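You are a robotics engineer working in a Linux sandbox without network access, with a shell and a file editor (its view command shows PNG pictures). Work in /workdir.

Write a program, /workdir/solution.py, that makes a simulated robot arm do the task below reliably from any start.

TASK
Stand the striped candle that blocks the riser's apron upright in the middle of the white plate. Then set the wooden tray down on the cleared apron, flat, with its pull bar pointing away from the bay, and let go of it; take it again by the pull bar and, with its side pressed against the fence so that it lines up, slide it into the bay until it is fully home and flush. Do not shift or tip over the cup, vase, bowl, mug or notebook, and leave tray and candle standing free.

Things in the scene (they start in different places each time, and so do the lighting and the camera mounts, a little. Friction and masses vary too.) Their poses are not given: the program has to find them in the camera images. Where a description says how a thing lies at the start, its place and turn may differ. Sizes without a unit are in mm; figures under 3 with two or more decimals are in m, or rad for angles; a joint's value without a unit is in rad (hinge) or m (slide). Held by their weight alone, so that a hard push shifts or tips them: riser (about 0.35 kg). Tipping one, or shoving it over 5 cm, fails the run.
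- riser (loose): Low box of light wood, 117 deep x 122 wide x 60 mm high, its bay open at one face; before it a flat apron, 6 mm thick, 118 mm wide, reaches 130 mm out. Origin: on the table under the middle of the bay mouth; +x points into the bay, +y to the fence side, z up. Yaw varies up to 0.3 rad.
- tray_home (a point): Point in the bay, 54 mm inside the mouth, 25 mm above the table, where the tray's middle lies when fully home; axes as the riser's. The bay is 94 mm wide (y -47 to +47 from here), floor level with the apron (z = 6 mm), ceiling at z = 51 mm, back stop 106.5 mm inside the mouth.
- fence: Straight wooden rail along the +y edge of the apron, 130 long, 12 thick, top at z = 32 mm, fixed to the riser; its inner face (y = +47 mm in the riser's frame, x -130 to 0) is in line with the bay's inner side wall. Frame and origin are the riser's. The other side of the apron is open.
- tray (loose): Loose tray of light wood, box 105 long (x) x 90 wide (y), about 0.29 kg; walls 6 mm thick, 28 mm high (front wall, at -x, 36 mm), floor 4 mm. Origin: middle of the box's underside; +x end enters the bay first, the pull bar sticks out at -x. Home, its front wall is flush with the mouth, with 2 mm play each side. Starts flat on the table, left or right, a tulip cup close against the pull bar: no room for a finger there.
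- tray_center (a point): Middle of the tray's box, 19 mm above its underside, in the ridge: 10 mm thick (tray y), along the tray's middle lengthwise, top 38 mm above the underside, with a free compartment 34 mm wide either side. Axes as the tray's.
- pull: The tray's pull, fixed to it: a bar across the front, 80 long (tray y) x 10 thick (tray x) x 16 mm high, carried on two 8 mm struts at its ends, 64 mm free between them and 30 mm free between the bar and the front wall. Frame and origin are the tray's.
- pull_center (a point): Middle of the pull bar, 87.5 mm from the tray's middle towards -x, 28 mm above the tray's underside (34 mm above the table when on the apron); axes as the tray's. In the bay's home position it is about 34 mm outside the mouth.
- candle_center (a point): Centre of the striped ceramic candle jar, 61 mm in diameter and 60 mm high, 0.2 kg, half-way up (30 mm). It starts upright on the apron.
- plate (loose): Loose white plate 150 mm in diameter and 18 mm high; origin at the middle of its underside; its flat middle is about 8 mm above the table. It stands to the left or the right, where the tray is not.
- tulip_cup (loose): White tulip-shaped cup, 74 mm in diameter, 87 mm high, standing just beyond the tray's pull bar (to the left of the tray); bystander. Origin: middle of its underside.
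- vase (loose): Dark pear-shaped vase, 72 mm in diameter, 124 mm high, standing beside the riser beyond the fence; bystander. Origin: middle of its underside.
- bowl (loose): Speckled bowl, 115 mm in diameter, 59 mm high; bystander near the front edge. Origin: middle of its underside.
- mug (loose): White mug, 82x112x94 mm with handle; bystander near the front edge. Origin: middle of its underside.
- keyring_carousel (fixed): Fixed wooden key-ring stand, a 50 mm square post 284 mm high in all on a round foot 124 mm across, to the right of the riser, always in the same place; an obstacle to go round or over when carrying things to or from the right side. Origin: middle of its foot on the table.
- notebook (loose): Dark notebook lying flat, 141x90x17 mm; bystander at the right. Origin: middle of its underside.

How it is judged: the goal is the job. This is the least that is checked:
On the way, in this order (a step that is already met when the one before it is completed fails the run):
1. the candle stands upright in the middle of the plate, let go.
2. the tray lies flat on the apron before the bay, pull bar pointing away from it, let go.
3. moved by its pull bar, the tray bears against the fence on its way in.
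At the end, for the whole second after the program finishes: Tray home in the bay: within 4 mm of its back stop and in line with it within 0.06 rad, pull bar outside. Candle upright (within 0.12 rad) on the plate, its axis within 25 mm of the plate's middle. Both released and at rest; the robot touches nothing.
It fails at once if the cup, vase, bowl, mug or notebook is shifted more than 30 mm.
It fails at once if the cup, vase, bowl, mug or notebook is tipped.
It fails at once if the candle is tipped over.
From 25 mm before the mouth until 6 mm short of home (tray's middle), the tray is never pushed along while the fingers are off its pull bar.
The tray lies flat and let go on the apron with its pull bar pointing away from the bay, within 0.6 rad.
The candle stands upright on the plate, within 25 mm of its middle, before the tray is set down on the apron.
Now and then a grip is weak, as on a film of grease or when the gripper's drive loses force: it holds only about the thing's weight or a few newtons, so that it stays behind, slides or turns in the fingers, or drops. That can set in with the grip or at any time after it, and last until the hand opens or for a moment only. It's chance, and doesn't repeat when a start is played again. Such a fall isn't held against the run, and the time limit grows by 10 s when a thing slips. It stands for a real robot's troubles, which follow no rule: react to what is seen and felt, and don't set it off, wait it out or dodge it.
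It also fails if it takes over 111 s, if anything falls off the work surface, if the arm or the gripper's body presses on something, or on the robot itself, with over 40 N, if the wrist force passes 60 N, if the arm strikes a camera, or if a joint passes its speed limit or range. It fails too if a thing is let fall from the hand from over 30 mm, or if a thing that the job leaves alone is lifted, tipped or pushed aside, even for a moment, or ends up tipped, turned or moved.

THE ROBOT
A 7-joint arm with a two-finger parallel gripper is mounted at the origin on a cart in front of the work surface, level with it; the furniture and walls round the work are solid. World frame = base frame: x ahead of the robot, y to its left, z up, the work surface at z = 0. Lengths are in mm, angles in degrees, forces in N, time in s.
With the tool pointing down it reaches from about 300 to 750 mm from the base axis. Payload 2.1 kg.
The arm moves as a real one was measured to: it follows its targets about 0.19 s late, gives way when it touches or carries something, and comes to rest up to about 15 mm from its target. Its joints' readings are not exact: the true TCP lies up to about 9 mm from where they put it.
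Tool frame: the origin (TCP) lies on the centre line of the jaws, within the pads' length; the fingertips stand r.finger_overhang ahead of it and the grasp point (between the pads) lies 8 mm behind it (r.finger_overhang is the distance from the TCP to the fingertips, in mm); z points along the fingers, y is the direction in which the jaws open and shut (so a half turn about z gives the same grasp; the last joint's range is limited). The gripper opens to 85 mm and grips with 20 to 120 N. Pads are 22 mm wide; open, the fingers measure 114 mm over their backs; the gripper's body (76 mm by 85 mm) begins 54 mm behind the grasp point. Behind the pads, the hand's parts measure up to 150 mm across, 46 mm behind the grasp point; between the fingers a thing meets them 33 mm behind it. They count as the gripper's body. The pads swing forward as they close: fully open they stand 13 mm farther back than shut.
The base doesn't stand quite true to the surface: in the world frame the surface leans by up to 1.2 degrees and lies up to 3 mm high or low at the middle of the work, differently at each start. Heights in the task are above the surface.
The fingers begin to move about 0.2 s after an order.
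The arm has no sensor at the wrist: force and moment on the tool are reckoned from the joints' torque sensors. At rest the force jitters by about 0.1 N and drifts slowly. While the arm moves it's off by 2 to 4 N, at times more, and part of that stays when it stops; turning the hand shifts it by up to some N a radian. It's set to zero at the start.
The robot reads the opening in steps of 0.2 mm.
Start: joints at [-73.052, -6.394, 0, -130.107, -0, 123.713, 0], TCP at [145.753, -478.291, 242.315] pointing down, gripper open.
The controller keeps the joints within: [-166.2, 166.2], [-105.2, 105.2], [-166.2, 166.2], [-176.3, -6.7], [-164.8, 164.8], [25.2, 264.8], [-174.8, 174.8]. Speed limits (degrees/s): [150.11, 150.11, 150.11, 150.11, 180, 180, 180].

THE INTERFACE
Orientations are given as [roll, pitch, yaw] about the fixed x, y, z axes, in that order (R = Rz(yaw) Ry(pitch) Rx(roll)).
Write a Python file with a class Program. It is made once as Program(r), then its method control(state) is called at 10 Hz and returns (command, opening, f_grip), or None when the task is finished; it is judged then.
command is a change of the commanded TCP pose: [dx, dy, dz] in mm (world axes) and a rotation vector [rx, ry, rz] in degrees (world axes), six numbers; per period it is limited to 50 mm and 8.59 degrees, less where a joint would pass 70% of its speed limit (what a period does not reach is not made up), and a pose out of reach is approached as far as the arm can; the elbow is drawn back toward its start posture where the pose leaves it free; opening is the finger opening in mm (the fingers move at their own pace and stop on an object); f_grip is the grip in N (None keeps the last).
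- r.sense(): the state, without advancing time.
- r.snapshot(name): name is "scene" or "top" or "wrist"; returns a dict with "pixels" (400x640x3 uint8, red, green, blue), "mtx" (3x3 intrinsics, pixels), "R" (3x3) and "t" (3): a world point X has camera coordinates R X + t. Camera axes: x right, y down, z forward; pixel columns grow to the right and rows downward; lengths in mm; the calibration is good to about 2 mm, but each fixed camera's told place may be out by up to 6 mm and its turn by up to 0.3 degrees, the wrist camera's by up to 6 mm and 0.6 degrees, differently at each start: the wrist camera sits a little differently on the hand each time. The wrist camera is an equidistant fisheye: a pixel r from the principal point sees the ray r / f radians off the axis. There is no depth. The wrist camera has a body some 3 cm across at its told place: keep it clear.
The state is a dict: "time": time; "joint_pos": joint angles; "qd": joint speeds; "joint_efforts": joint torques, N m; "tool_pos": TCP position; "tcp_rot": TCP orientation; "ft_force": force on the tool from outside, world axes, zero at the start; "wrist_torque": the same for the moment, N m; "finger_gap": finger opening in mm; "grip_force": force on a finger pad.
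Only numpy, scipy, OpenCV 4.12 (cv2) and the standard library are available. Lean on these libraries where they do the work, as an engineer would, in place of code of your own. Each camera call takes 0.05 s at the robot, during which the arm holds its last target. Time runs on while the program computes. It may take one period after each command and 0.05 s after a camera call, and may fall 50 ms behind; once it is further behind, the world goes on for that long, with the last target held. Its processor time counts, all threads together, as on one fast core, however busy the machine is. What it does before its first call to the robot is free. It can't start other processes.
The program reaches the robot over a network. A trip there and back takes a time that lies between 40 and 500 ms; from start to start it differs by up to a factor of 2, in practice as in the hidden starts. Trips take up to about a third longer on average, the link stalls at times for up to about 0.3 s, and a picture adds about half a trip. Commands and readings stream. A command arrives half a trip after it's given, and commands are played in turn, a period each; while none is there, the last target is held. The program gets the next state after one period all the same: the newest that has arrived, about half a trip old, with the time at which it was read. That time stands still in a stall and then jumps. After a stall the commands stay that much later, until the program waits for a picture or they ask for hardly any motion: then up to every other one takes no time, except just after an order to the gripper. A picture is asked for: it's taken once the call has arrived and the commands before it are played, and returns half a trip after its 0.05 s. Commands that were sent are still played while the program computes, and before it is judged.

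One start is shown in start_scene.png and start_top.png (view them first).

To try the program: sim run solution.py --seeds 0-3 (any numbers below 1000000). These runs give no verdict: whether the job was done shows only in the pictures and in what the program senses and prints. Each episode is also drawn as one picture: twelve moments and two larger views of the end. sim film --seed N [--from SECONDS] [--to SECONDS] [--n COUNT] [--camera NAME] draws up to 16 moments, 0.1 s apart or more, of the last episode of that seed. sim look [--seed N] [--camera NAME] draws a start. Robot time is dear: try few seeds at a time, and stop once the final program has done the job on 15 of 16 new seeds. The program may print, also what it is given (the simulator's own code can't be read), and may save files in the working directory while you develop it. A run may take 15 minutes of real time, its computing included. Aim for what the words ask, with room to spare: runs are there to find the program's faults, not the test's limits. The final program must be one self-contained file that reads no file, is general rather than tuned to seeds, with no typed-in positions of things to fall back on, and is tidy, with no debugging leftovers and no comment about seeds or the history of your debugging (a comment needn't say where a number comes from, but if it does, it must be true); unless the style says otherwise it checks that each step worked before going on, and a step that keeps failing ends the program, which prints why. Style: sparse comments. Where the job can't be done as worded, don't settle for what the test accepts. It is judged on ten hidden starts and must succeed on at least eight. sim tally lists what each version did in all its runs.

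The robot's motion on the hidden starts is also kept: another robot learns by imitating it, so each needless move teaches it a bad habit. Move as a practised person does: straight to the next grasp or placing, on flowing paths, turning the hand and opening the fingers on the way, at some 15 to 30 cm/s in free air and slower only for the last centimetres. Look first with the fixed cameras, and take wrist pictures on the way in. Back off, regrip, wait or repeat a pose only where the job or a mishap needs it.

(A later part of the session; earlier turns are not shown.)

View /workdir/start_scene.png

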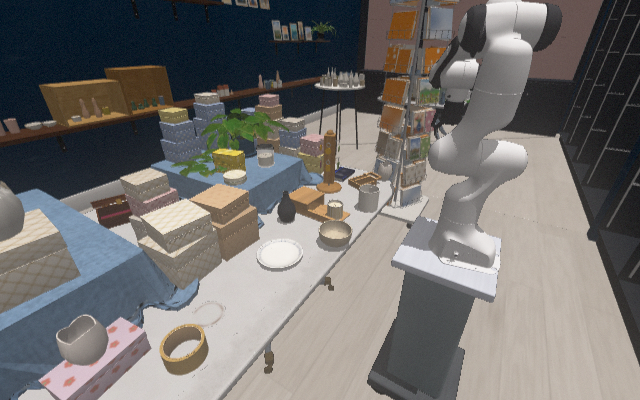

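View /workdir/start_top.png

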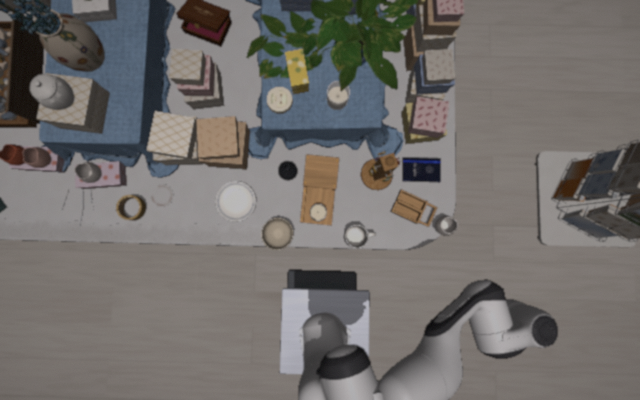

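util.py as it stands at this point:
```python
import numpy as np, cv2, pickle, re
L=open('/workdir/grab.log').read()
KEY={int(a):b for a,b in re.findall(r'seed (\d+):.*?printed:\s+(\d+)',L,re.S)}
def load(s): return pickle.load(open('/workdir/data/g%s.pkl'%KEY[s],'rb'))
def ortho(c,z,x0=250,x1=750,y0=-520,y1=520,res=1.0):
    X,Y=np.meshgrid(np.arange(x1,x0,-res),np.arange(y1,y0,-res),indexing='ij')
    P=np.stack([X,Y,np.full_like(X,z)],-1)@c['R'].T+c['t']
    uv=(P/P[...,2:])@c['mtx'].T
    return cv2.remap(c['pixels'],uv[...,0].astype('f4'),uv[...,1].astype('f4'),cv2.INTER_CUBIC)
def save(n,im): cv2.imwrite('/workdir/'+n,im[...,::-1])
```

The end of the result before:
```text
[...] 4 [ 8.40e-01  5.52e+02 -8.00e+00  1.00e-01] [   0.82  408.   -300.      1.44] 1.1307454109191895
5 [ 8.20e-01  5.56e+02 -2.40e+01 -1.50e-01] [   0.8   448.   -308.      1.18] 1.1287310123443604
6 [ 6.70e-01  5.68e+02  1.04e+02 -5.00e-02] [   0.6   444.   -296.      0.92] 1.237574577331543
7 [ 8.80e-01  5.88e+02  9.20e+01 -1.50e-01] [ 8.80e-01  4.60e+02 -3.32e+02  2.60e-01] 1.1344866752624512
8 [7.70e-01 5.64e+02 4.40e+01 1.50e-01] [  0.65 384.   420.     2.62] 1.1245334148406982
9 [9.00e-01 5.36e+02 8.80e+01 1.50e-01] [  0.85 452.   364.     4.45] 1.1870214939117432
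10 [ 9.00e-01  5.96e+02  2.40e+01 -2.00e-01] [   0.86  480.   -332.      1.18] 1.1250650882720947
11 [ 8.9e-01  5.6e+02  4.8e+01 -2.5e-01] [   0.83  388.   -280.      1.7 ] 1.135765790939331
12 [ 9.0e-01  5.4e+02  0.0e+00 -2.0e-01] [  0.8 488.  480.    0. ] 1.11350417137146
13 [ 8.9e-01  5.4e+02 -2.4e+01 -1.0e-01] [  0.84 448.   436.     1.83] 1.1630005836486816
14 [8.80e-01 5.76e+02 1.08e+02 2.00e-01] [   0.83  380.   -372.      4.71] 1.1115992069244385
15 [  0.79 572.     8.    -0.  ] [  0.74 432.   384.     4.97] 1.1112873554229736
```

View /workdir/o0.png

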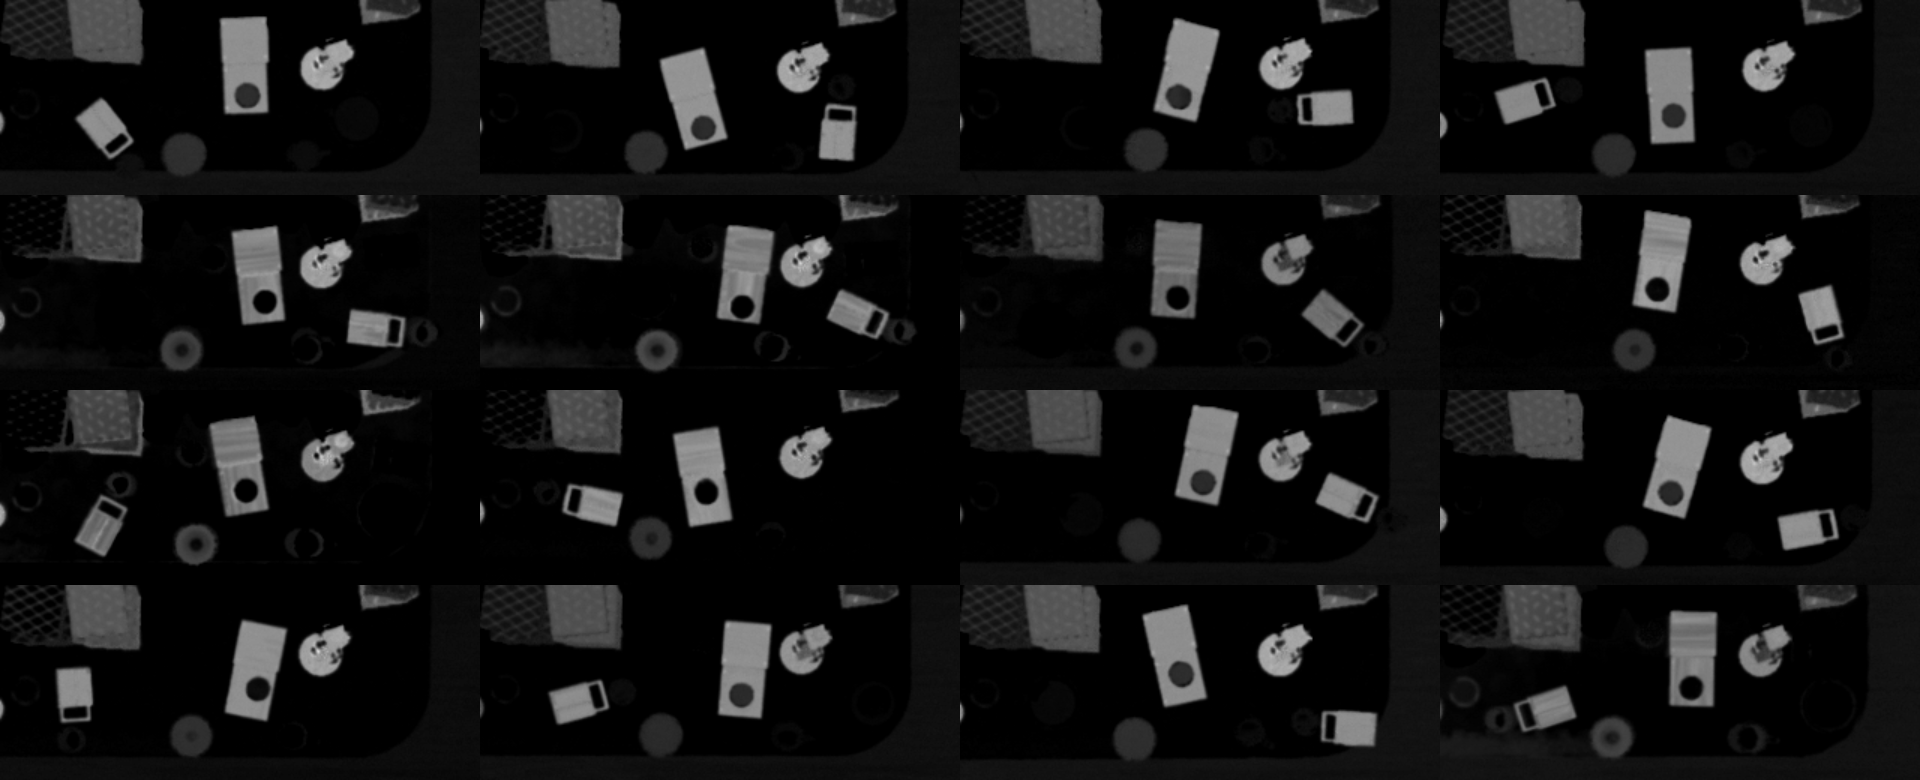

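```bash
cd /workdir; cat > probe.py <<'E'
import numpy as np, pickle, sys
from scipy.spatial.transform import Rotation as Rot
E
sed -n '1,/^    return w,r,t/p' coarse.py >> probe.py; cat >> probe.py <<'E'
def down(y): return Rot.from_euler('xyz',[np.pi,0,y])
class Program:
    def __init__(s,r):
        s.r=r; s.g=s.run(); s.log=[]; s.pics=[]; s.op=85
    def control(s,st):
        s.st=st
        c=next(s.g,None)
        if c is None:
            pickle.dump((s.log,s.pics),open('/workdir/data/p%d.pkl'%(abs(s.top['t'][0])*1000),'wb')); return None
        s.log.append((st,s.p.copy(),s.y,s.op))
        return c,s.op,40
    def move(s,p,y,T,lin=False):
        p0,y0=s.p.copy(),s.y; n=int(T*10)
        for i in range(1,n+1):
            u=i/n; u=u if lin else u**3*(10-15*u+6*u*u)
            q=p0+(np.array(p)-p0)*u; w=y0+(y-y0)*u
            c=np.r_[q-s.p,0,0,np.degrees(w-s.y)]; s.p,s.y=q,w
            yield c
    def hold(s,T):
        for i in range(int(T*10)): yield np.zeros(6)
    def pic(s,n):
        c=s.r.snapshot('wrist'); s.pics.append((n,c,s.r.sense()))
    def run(s):
        s.top=s.r.snapshot('top'); s.pic('start')
        w,r,t=detect(s.top); s.pics.append(('det',r,t))
        s.p=np.array([145.753,-478.291,242.315]); s.y=np.radians(-73.052)
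        e=np.array([np.cos(r[3]),np.sin(r[3])]); c=np.array(r[1:3])-75*e
        yield from s.move([*c,170],r[3],2.5); s.pic('candle_mv'); yield from s.hold(1.2); s.pic('candle')
        yield from s.move([*c,100],r[3],1); yield from s.hold(1); s.pic('candle_lo')
        yield from s.move([*c,140],r[3],.8); yield from s.hold(.7)
        az=np.arctan2(t[2],t[1]); y=az+np.clip((t[3]-az+np.pi)%(2*np.pi)-np.pi,-2.7,2.7)
        yield from s.move([400,t[2]/2,150],y/2,1.5)
        s.op=30
        yield from s.move([t[1],t[2],130],y,1.5); yield from s.hold(1); s.pic('tray')
        yield from s.move([400,t[2]/2,150],y/2,1.5)
        yield from s.move([*(c-70*e),130],r[3]-np.pi/2,2); yield from s.hold(1); s.pic('bar')
        s.op=0
        yield from s.move([*(c+40*e),130],r[3]-np.pi/2,3,True); yield from s.hold(1);s.pic('shut')
        for d in ([-1,0,0],[0,1,0],[0,0,-1],[0,-1,0],[0,0,1]):
            yield from s.move(s.p+np.array(d)*20,s.y,2,True); yield from s.hold(.5)
E
sim run probe.py --seeds 0-2; ls data pics
```

```text
seed 0: ran (38.0 s, 0.65 s of it while the program computed)
  peaks (forces smoothed over 0.04 s; joint_speed as a share of its limit): {'wrist_N': 1.39, 'joint_speed': 0.35}
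seed 1: ran (37.03 s, 0.45 s of it while the program computed)
  peaks (forces smoothed over 0.04 s; joint_speed as a share of its limit): {'wrist_N': 1.07, 'joint_speed': 0.38}
seed 2: ran (37.49 s, 0.45 s of it while the program computed)
  peaks (forces smoothed over 0.04 s; joint_speed as a share of its limit): {'wrist_N': 1.28, 'joint_speed': 0.5}
seed 0 drawn, picture: /workdir/pics/film_21_0.png
seed 1 drawn, picture: /workdir/pics/film_21_1.png
seed 2 drawn, picture: /workdir/pics/film_21_2.png
3 run
data:
g24376.pkl
g28819.pkl
g30327.pkl
g40721.pkl
g43264.pkl
g49753.pkl
g51161.pkl
g51338.pkl
g53053.pkl
g53522.pkl
g57277.pkl
g57358.pkl
g57565.pkl
g61568.pkl
g62695.pkl
g63630.pkl
p51161.pkl
p57565.pkl
p61568.pkl

pics:
film_21_0.png
film_21_1.png
film_21_2.png
look_1.png
```

```bash
cd /workdir; python3 -c "import matplotlib; print(1)"; cat > an.py <<'E'
from util import *
np.set_printoptions(precision=1,suppress=True,linewidth=200)
rows=[]
for s in range(3):
    log,pics=pickle.load(open('data/p%s.pkl'%KEY[s],'rb'))
    rows.append([p[1]['pixels'] for p in pics if p[0] in('start','candle','candle_lo','tray','bar','shut')])
    if s==0:
        for st,p,y,op in log: print('%.2f'%st['time'],p,st['tool_pos']-p,np.array([st['tcp_rot'][0]%360-180,st['tcp_rot'][1],(st['tcp_rot'][2]-np.degrees(y)+180)%360-180]),st['ft_force'],st['joint_pos'][[0,2,6]],'%.1f'%st['finger_gap'])
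save('o0.png',np.hstack([np.vstack(r) for r in rows]))
E
python3 an.py | cut -c1-125 | sed 's/  */ /g'
```

View /workdir/o0.png

```text
0.00 [ 146. -478. 242.3] [-0.3 -0. -1.1] [-0. 0.1 -0. ] [0. 0. 0.] [-73.1 0. 0. ] 85.5
1.47 [ 147.4 -476. 242. ] [-1.8 -2. -0.8] [-0. 0.1 -0.3] [ 0.1 -0.2 -0. ] [-73.1 -0. -0. ] 85.5
1.57 [ 151.1 -471.1 241.3] [-5.4 -6.9 -0.1] [-0. 0.1 -1.1] [ 0.1 -0.2 -0. ] [-73.1 0. -0. ] 85.5
1.65 [ 157.5 -462.3 240. ] [-11.9 -15.7 1.1] [-0. 0.1 -2.4] [ 0.2 -0.2 -0.1] [-73.1 0. -0. ] 85.5
1.74 [ 167.3 -449.2 238.1] [-21.6 -28.8 3. ] [-0. 0.1 -4.4] [ 0.2 -0.2 0. ] [-73.1 -0. -0. ] 85.5
1.83 [ 180.4 -431.4 235.6] [-34.7 -46.6 5.6] [-0. 0.1 -7.1] [ 0.2 -0.2 -0. ] [-73.1 0. -0. ] 85.1
1.95 [ 196.9 -409.1 232.4] [-50.9 -68.3 8.2] [ -0. 0.2 -10.4] [ 0.2 0.2 -0.2] [-73. 0. -0.] 85.1
2.03 [ 216.5 -382.5 228.5] [-68.8 -93. 10.7] [ -0. 0.4 -14.2] [-1. 0.4 -0.6] [-72.9 0.2 -0. ] 85.1
2.16 [ 238.9 -352.2 224.2] [ -84.2 -116.4 11.4] [ -0.1 0.9 -17.5] [-1. -0.3 -1. ] [-72.4 0.7 -0.2] 85.1
2.23 [ 263.6 -318.8 219.4] [-102.1 -142.3 13.8] [ -0.1 1.2 -21.3] [-2.6 -0.7 -0.5] [-71.9 1.2 -0.4] 85.1
2.33 [ 290. -283. 214.2] [-116.2 -163.8 16.1] [ -0.3 1.6 -24.4] [-1.6 -0.9 -1.3] [-70.8 2.1 -0.8] 85.1
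2.46 [ 317.5 -245.8 208.9] [-122.7 -176.3 18.1] [ -0.4 1.8 -26.1] [-1.9 -0.8 -0.7] [-68.8 3.7 -1.4] 85.1
2.58 [ 345.3 -208.2 203.4] [-129. -186.3 20.9] [ -0.5 1.8 -27.9] [-0.6 0.6 -0.4] [-66.5 5.4 -1.6] 85.1
2.67 [ 372.8 -171. 198.1] [-142.8 -204.1 24.5] [ -0.4 1.8 -30.6] [-2.8 -0.3 -0.1] [-64.9 6.5 -2.1] 85.1
2.73 [ 399.2 -135.3 193. ] [-158.4 -225.2 27.9] [ -0.3 1.8 -33.8] [-2.8 -1.7 -0.7] [-63.6 7.3 -2.6] 85.1
2.86 [ 423.9 -101.8 188.1] [-153.3 -219.5 27.4] [ -0.1 1.8 -32.9] [-3.8 -0.7 -0.3] [-59.8 9.8 -3.4] 85.1
2.98 [446.3 -71.5 183.8] [-143.1 -205.9 26.1] [ -0.1 1.7 -31.2] [-2.8 0.2 -0.9] [-55.3 12.7 -3.4] 85.1
3.06 [466. -44.9 180. ] [-139.5 -199.2 25.9] [ -0.2 1.5 -30.3] [-1.8 -0.2 -0.7] [-51.7 14.9 -3.4] 85.1
3.17 [482.5 -22.6 176.7] [-125.7 -175.6 24.2] [ -0.3 1.2 -26.7] [-4.2 -0.4 -0.1] [-46.9 18. -3.4] 85.1
3.23 [495.6 -4.9 174.2] [-125.2 -171.3 24.8] [ -0.5 0.9 -26. ] [-2.8 -0.9 -0.6] [-44.6 19.4 -3.4] 85.1
3.38 [505.3 8.3 172.3] [-105.3 -133.8 20.9] [ -0.9 0.3 -20.2] [-4.3 -0.4 -0.5] [-39.6 22.6 -3.1] 85.1
3.43 [511.8 17.1 171. ] [ -99.8 -122.7 19.8] [ -0.8 0.2 -18.7] [-5.5 -0.8 -1.1] [-37.7 23.8 -2.9] 85.1
3.56 [515.4 22. 170.3] [-78.5 -88.8 16.1] [ -0.5 -0. -13.9] [-4.5 -2.1 -0.8] [-34.4 25.9 -2.4] 85.1
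3.66 [516.9 23.9 170. ] [-61.8 -65.2 12.9] [ -0.3 -0. -10.3] [-4.8 -1.7 -0.5] [-32.1 27. -1.7] 85.1
3.76 [517.1 24.3 170. ] [-46. -44.4 9.3] [-0.2 0.1 -7.1] [-4.8 -1.6 0. ] [-30. 27.6 -1.1] 85.1
3.81 [517.1 24.3 170. ] [-39. -35.5 7.5] [-0.1 0.2 -5.7] [-4.8 -2.2 -0.8] [-29.1 27.7 -0.8] 85.1
4.44 [517.1 24.3 170. ] [-5.7 1.2 -2.6] [0.7 0.4 0. ] [-5.6 -2.6 -1.5] [-22.9 25.5 0. ] 85.1
4.53 [517.1 24.3 170. ] [-5.5 0.9 -2.5] [0.7 0.4 0. ] [-5.6 -2.7 -0.9] [-22.8 25.5 0. ] 85.1
4.59 [517.1 24.3 170. ] [-5.5 0.8 -2.5] [ 0.6 0.4 -0. ] [-5.6 -2.6 -0.9] [-22.8 25.4 0. ] 85.1
4.74 [517.1 24.3 170. ] [-5.4 0.7 -2.5] [ 0.6 0.4 -0. ] [-5.8 -2.5 -0.9] [-22.6 25.2 0. ] 85.1
4.83 [517.1 24.3 170. ] [-5.4 0.5 -2.5] [ 0.6 0.4 -0. ] [-5.8 -2.5 -0.9] [-22. 24.6 0. ] 85.1
4.91 [517.1 24.3 170. ] [-5.4 0.4 -2.6] [ 0.6 0.4 -0. ] [-5.8 -2.5 -1.1] [-21.5 24.1 0. ] 85.1
5.03 [517.1 24.3 170. ] [-5.4 0.5 -2.6] [ 0.6 0.4 -0. ] [-6. -2.5 -1.1] [-20.7 23.4 0. ] 85.1
5.13 [517.1 24.3 170. ] [-5.4 0.5 -2.7] [ 0.6 0.4 -0. ] [-5.9 -2.6 -0.9] [-20.1 22.7 0. ] 85.1
5.24 [517.1 24.3 170. ] [-5.3 0.4 -2.7] [ 0.5 0.4 -0. ] [-6. -2.7 -0.8] [-19.4 22. 0. ] 85.1
5.32 [517.1 24.3 170. ] [-5.3 0.3 -2.7] [ 0.5 0.4 -0. ] [-5.9 -2.7 -0.9] [-18.8 21.4 0. ] 85.1
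5.43 [517.1 24.3 170. ] [-5.3 0.2 -2.8] [ 0.5 0.4 -0. ] [-5.9 -2.7 -0.7] [-18. 20.6 0. ] 85.1
5.53 [517.1 24.3 169.4] [-5.2 0.2 -2.2] [ 0.5 0.4 -0. ] [-5.8 -2.8 -0.7] [-17.3 19.9 0. ] 85.1
6.10 [517.1 24.3 165.9] [-5.1 0.1 1.1] [0.3 0.4 0. ] [-5.7 -2.2 -1.1] [-14.1 16.7 0. ] 85.1
6.19 [517.1 24.3 158.6] [-5.1 0.1 8.4] [0.3 0.4 0. ] [-5.7 -2.4 -1.1] [-14. 16.6 0. ] 85.1
6.28 [517.1 24.3 147.8] [-5.1 0.1 19.2] [0.3 0.4 0. ] [-5.7 -2.3 -1.2] [-14. 16.6 0. ] 85.1
6.38 [517.1 24.3 135. ] [-5.1 -0. 32. ] [0.3 0.4 0. ] [-5.5 -2.2 -0.9] [-13.9 16.6 0. ] 85.1
6.49 [517.1 24.3 122.2] [-5.1 -0.2 44.7] [ 0.3 0.5 -0. ] [-5.6 -2.2 -0.6] [-13.7 16.3 0. ] 85.1
6.58 [517.1 24.3 111.4] [-5.3 -0.3 55. ] [ 0.3 0.5 -0. ] [-5.6 -1.9 -0.3] [-13.3 15.9 0. ] 85.1
6.65 [517.1 24.3 104.1] [-5.4 -0.2 61.2] [ 0.4 0.6 -0. ] [-5.5 -2. 0.1] [-13. 15.6 0. ] 85.1
6.79 [517.1 24.3 100.6] [-3.9 0.5 57.8] [0.5 0.5 0. ] [-6.4 -2.1 0.7] [-12.2 14.8 0. ] 85.1
6.89 [517.1 24.3 100. ] [-3.1 0.6 48.4] [0.6 0.5 0.1] [-5.5 -1.7 1.6] [-11.7 14.3 0. ] 85.1
6.98 [517.1 24.3 100. ] [-3. 0.4 36.5] [0.7 0.6 0.2] [-6. -1.9 -0.3] [-11.2 13.7 0.2] 85.1
7.09 [517.1 24.3 100. ] [-3.3 0.3 21.6] [0.7 0.7 0.2] [-5.9 -1.5 0.2] [-10.6 13.1 0.4] 85.1
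7.20 [517.1 24.3 100. ] [-3.5 0.4 9. ] [0.8 0.9 0.2] [-4.8 -1. -0.8] [-10.1 12.5 0.6] 85.1
7.29 [517.1 24.3 100. ] [-3.4 0.6 1.8] [0.9 1. 0.2] [-5.3 -3. -0.8] [-9.6 12. 0.7] 85.1
7.34 [517.1 24.3 100. ] [-3.4 0.7 -0.7] [0.9 1. 0.2] [-5.4 -3.1 -0.7] [-9.4 11.8 0.7] 85.1
7.47 [517.1 24.3 100. ] [-3.3 0.7 -3. ] [0.9 1. 0.2] [-4.8 -3.1 -0.6] [-8.8 11.2 0.7] 85.1
7.59 [517.1 24.3 100. ] [-3. 0.7 -3. ] [0.8 1. 0.3] [-4.5 -2.4 -0.4] [-8.4 10.8 0.7] 85.1
7.69 [517.1 24.3 100. ] [-2.9 0.6 -3.1] [0.7 1. 0.3] [-4.3 -2.2 -0.2] [-8. 10.4 0.7] 85.1
7.78 [517.1 24.3 100. ] [-2.9 0.5 -3.2] [0.7 0.9 0.3] [-4.3 -1.8 -0.6] [-7.7 10.1 0.7] 85.1
7.87 [517.1 24.3 100. ] [-2.9 0.4 -3.2] [0.6 1. 0.3] [-4.1 -2. -0.2] [-7.4 9.8 0.7] 85.1
7.97 [517.1 24.3 100.6] [-2.9 0.2 -4. ] [0.6 1. 0.3] [-4.3 -2.1 -0.3] [-7.1 9.5 0.7] 85.1
8.52 [517.1 24.3 104.1] [-2.8 -0.5 -7.8] [0.3 1. 0.3] [-4.8 -2.1 0.3] [-5.6 8. 0.7] 85.1
8.63 [517.1 24.3 111. ] [ -2.8 -0.4 -14.7] [0.3 1. 0.4] [-4.8 -2.1 0.3] [-5.5 8. 0.7] 85.1
8.72 [517.1 24.3 120. ] [ -2.8 -0.5 -23.7] [0.3 1. 0.4] [-4.8 -2. 0.4] [-5.5 8. 0.7] 85.1
8.83 [517.1 24.3 129. ] [ -2.8 -0.5 -32.6] [0.3 1. 0.3] [-4.8 -2. 0.4] [-5.5 8. 0.7] 85.1
8.93 [517.1 24.3 135.9] [ -2.8 -0.7 -39.5] [0.3 1. 0.3] [-4.9 -2. 0.3] [-5.4 7.8 0.7] 85.1
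9.03 [517.1 24.3 139.4] [ -2.7 -0.8 -42.9] [0.2 0.9 0.3] [-5.2 -2.5 -0. ] [-5.2 7.7 0.7] 85.1
9.12 [517.1 24.3 140. ] [ -1.8 -0.9 -42.3] [0.2 0.8 0.3] [-5.7 -2.6 -0.7] [-5. 7.5 0.7] 85.1
9.22 [517.1 24.3 140. ] [ 0.7 -1. -37.8] [0.1 0.3 0.4] [-6. -2.5 -1.1] [-4.8 7.3 0.7] 85.1
9.33 [517.1 24.3 140. ] [ 3.2 -1.4 -29.1] [-0.1 -0.2 0.4] [-4.8 -1.8 -1.3] [-4.6 7.1 0.7] 85.1
9.44 [517.1 24.3 140. ] [ 4.1 -1.9 -19.6] [-0.3 -0.5 0.4] [-6.2 -2. -1.1] [-4.4 6.9 0.7] 85.1
9.52 [517.1 24.3 140. ] [ 4.3 -2.1 -13.8] [-0.4 -0.6 0.4] [-5. -2.7 -1.3] [-4.2 6.7 0.7] 85.1
9.59 [517.1 24.3 140. ] [ 4.2 -2.1 -9.6] [-0.4 -0.7 0.3] [-5.8 -2.3 -0.2] [-4.1 6.6 0.7] 85.1
9.73 [517.1 24.3 140. ] [ 4. -2.1 -6.4] [-0.5 -0.7 0.3] [-5.4 -3.5 -0.8] [-3.8 6.3 0.7] 85.1
9.82 [517.1 24.3 140. ] [ 3.8 -2.1 -6.5] [-0.5 -0.7 0.3] [-5.3 -3.5 -0.7] [-3.6 6.2 0.7] 85.1
9.92 [516.8 24.7 140. ] [ 4.1 -2.7 -6.6] [-0.5 -0.7 0.3] [-5.3 -3.6 -0.4] [-3.4 6. 0.7] 85.1
10.03 [514.8 27.7 140.2] [ 6. -5.8 -6.7] [-0.5 -0.7 -0. ] [-5.5 -3.7 -0.6] [-3.2 5.8 0.7] 85.1
10.12 [510.3 34.8 140.6] [ 10.5 -12.8 -7.2] [-0.5 -0.7 -0.7] [-5.4 -3.4 -0.4] [-3. 5.6 0.7] 85.1
10.24 [502.8 46.4 141.2] [ 18. -24.4 -7.8] [-0.5 -0.7 -1.7] [-5.3 -3.6 -0.4] [-2.8 5.4 0.7] 85.1
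10.34 [492.5 62.4 142.1] [ 28.3 -40.4 -8.7] [-0.5 -0.7 -3.1] [-5.3 -3.7 -0.4] [-2.7 5.2 0.7] 85.1
10.41 [479.9 81.9 143.2] [ 40.9 -59.9 -9.8] [-0.5 -0.7 -4.8] [-5.3 -3.5 -0.4] [-2.6 5.1 0.7] 85.1
10.53 [465.8 103.8 144.4] [ 54.8 -80.7 -11. ] [-0.5 -0.7 -6.6] [-5.7 -3.5 -0.6] [-2.3 5. 0.7] 85.1
10.62 [451.3 126.5 145.6] [ 68.9 -100.1 -12.5] [-0.5 -0.6 -8.3] [-4.8 -3.6 0.2] [-2. 5. 0.7] 85.1
10.73 [437.2 148.3 146.8] [ 80.1 -114.5 -14.4] [-0.5 -0.4 -9.4] [-5.1 -3.5 -0.4] [-1.2 5. 0.7] 85.1
10.83 [424.6 167.9 147.9] [ 86.5 -122.4 -16. ] [-0.4 -0.2 -9.9] [-4.6 -3.5 -0.1] [0. 5.2 0.7] 85.1
10.94 [414.3 183.9 148.8] [ 86.4 -119.6 -16.5] [-0.3 0.1 -9.6] [-4.7 -3.7 -1.3] [1.5 5.9 1. ] 85.1
11.03 [406.8 195.5 149.4] [ 83.6 -113.2 -16.1] [-0.2 0.2 -9.1] [-4.8 -4.1 -0.5] [2.8 6.8 1.5] 85.1
11.12 [402.3 202.5 149.8] [ 75.2 -98.3 -14.8] [-0.1 0.3 -7.9] [-5.7 -3.9 -1.1] [4.4 7.9 2.2] 85.1
11.23 [400.3 205.5 150. ] [ 59.2 -72.9 -12.4] [-0.1 0.3 -5.8] [-5.7 -3.2 -0.5] [6.7 9.4 3.3] 85.1
11.33 [400. 206. 150.] [ 44.4 -51. -10.4] [-0.1 0.3 -4. ] [-6.2 -3. -0.8] [ 8.7 10.6 4.3] 85.1
11.43 [400.1 206.6 149.9] [ 31.8 -34. -8.7] [-0.2 0.3 -2.5] [-5.2 -3.6 -1.4] [10.3 11.5 5.1] 85.1
11.53 [400.6 210. 149.6] [ 20.1 -22.4 -7. ] [-0.2 0.2 -1.5] [-5.9 -2.4 0.1] [11.9 12.3 5.9] 85.1
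11.56 [401.9 217.9 148.8] [ 15.8 -26.4 -5.9] [-0.2 0.2 -1.9] [-6. -2.7 -0.4] [12.4 12.4 6.1] 85.1
11.68 [403.9 231.1 147.6] [ 6. -29.9 -3.8] [-0.3 0.1 -2.1] [-5.7 -3.9 -0.8] [13.7 12.7 6.6] 85.1
11.83 [406.7 249.2 145.8] [ -1. -43.2 -1.7] [-0.3 0.1 -3.2] [-4.9 -3.7 -1.1] [14.5 12.7 6.8] 85.1
11.91 [410.2 271.4 143.7] [ -4.9 -64.9 0.4] [-0.3 0.1 -5.2] [-4.2 -3.8 -1.1] [14.6 12.7 6.8] 85.1
12.02 [414. 296.2 141.2] [ -9.1 -89.2 2.8] [-0.3 0.1 -7.3] [-4.3 -4.8 -1.3] [14.8 12.5 6.8] 74.9
12.12 [418. 321.8 138.8] [ -14.1 -112.8 5.3] [-0.3 0.1 -9.4] [-4.4 -4.4 -0.5] [15.2 12.4 6.8] 61.1
12.22 [421.8 346.6 136.3] [ -19.7 -131.9 8.4] [ -0.3 0. -11. ] [-6. -4.8 -0.8] [15.9 12.4 6.8] 46.0
12.34 [425.3 368.8 134.2] [ -23.6 -139.1 12.2] [ -0.1 -0.3 -11.6] [-6.4 -4.7 0.4] [17.5 12.4 7.1] 30.2
12.44 [428.1 386.9 132.4] [ -25. -138.9 14.7] [ 0.2 -0.6 -11.7] [-5.5 -4.1 -0.5] [19.1 12.5 7.3] 30.0
12.54 [430.1 400.1 131.2] [ -24.3 -129.6 15.3] [ 0.3 -0.8 -10.9] [-6. -5.1 0.2] [20.7 12.9 7.8] 30.0
12.61 [431.4 408. 130.4] [ -23.2 -120.9 15. ] [ 0.3 -1. -10.2] [-5.6 -5. -0.5] [21.8 13.2 8.2] 30.0
12.74 [431.9 411.4 130.1] [-18.8 -89.6 11.5] [ 0.5 -1.3 -7.5] [-5.4 -3.9 -0.1] [24. 13.8 8.9] 30.0
12.83 [432. 412. 130.] [-15.9 -67.5 8.4] [ 0.6 -1.3 -5.5] [-5.6 -5.3 0.1] [25.6 14. 9.3] 30.0
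12.93 [432. 412. 130.] [-12.6 -45.6 5. ] [ 0.7 -1.2 -3.6] [-5.7 -4.8 -0.1] [27.1 14. 9.4] 30.0
12.99 [432. 412. 130.] [-10.9 -34.4 3.1] [ 0.7 -1.1 -2.7] [-6. -4.8 -0.8] [27.9 14. 9.4] 30.0
13.13 [432. 412. 130.] [ -7.7 -13.6 -0.6] [ 0.9 -1. -1. ] [-5.9 -5.1 -0.5] [29.3 14. 9.4] 30.0
13.24 [432. 412. 130.] [-6.1 -4.2 -2.5] [ 1. -0.9 -0.4] [-6.5 -5.4 -1.1] [30. 13.9 9.4] 30.0
13.28 [432. 412. 130.] [-5.5 -2.1 -3.1] [ 1.1 -0.8 -0.3] [-6.2 -6.3 -1. ] [30.2 13.8 9.4] 30.0
13.43 [432. 412. 130.] [-3.3 0.2 -3.8] [ 1. -0.8 -0.3] [-7.4 -4.8 -0.2] [30.9 13.1 9.4] 30.0
13.53 [432. 412. 130.] [-2.2 -0.3 -3.6] [ 0.8 -0.8 -0.3] [-7.4 -4.3 0.1] [31.3 12.7 9.4] 30.0
13.59 [432. 412. 130.] [-1.6 -0.6 -3.6] [ 0.8 -0.8 -0.4] [-6.6 -4.9 -0.2] [31.5 12.4 9.4] 30.0
13.72 [432. 412. 130.] [-1. -0.9 -3.6] [ 0.6 -0.8 -0.4] [-6.4 -5.3 -0.7] [32. 11.9 9.4] 30.0
13.82 [432. 412. 130.] [-0.8 -1.1 -3.8] [ 0.5 -0.8 -0.4] [-6.1 -5.1 -0.6] [32.5 11.4 9.4] 30.0
13.93 [431.9 411.4 130.1] [-0.5 -0.7 -4. ] [ 0.3 -0.8 -0.3] [-6.7 -4.8 -0.3] [32.9 11. 9.4] 30.0
14.49 [431.4 408. 130.4] [ 1.2 1.9 -4.7] [-0.2 -0.8 0.1] [-6.6 -4.8 -0.2] [34.7 9.2 9.4] 30.0
14.55 [430.1 400.1 131.2] [ 2.5 9.9 -5.5] [-0.2 -0.8 0.8] [-6.8 -4.8 -0.1] [34.7 9.2 9.4] 30.0
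14.69 [428.1 386.9 132.4] [ 4.6 23. -6.8] [-0.2 -0.8 2. ] [-6.6 -4.7 -0.4] [34.7 9.1 9.4] 30.0
14.78 [425.3 368.8 134.2] [ 7.5 41. -8.6] [-0.3 -0.8 3.6] [-6.5 -4.6 -0.4] [34.8 9.1 9.4] 30.0
14.89 [421.8 346.6 136.3] [ 11.3 62.7 -10.8] [-0.3 -0.8 5.6] [-6.2 -4.9 -0.1] [34.9 8.9 9.4] 30.0
14.97 [418. 321.8 138.8] [ 15.7 86.9 -13.3] [-0.3 -0.8 7.8] [-6.5 -4.5 -0.3] [35. 8.7 9.4] 30.0
15.09 [414. 296.2 141.2] [ 21.5 109.3 -16.5] [-0.3 -0.7 9.5] [-6.5 -3.5 0.6] [35.2 8.2 9.4] 30.0
15.18 [410.2 271.4 143.7] [ 26. 127. -20.3] [-0.3 -0.4 11. ] [-5.4 -3.1 -0. ] [35.2 7.6 9.4] 30.0
15.29 [406.7 249.2 145.8] [ 28.5 134.1 -23.4] [-0.4 0.2 11.6] [-4.5 -3.6 -0.8] [35.2 6.5 9.4] 30.0
15.39 [403.9 231.1 147.6] [ 28.9 133. -23.9] [-0.6 0.8 11.6] [-5.4 -2.8 -0.8] [35. 5.3 9.4] 30.0
15.47 [401.9 217.9 148.8] [ 28.4 126.9 -22.7] [-0.7 1.2 11.2] [-6.4 -3.8 -0.3] [34.6 4.4 9.4] 30.0
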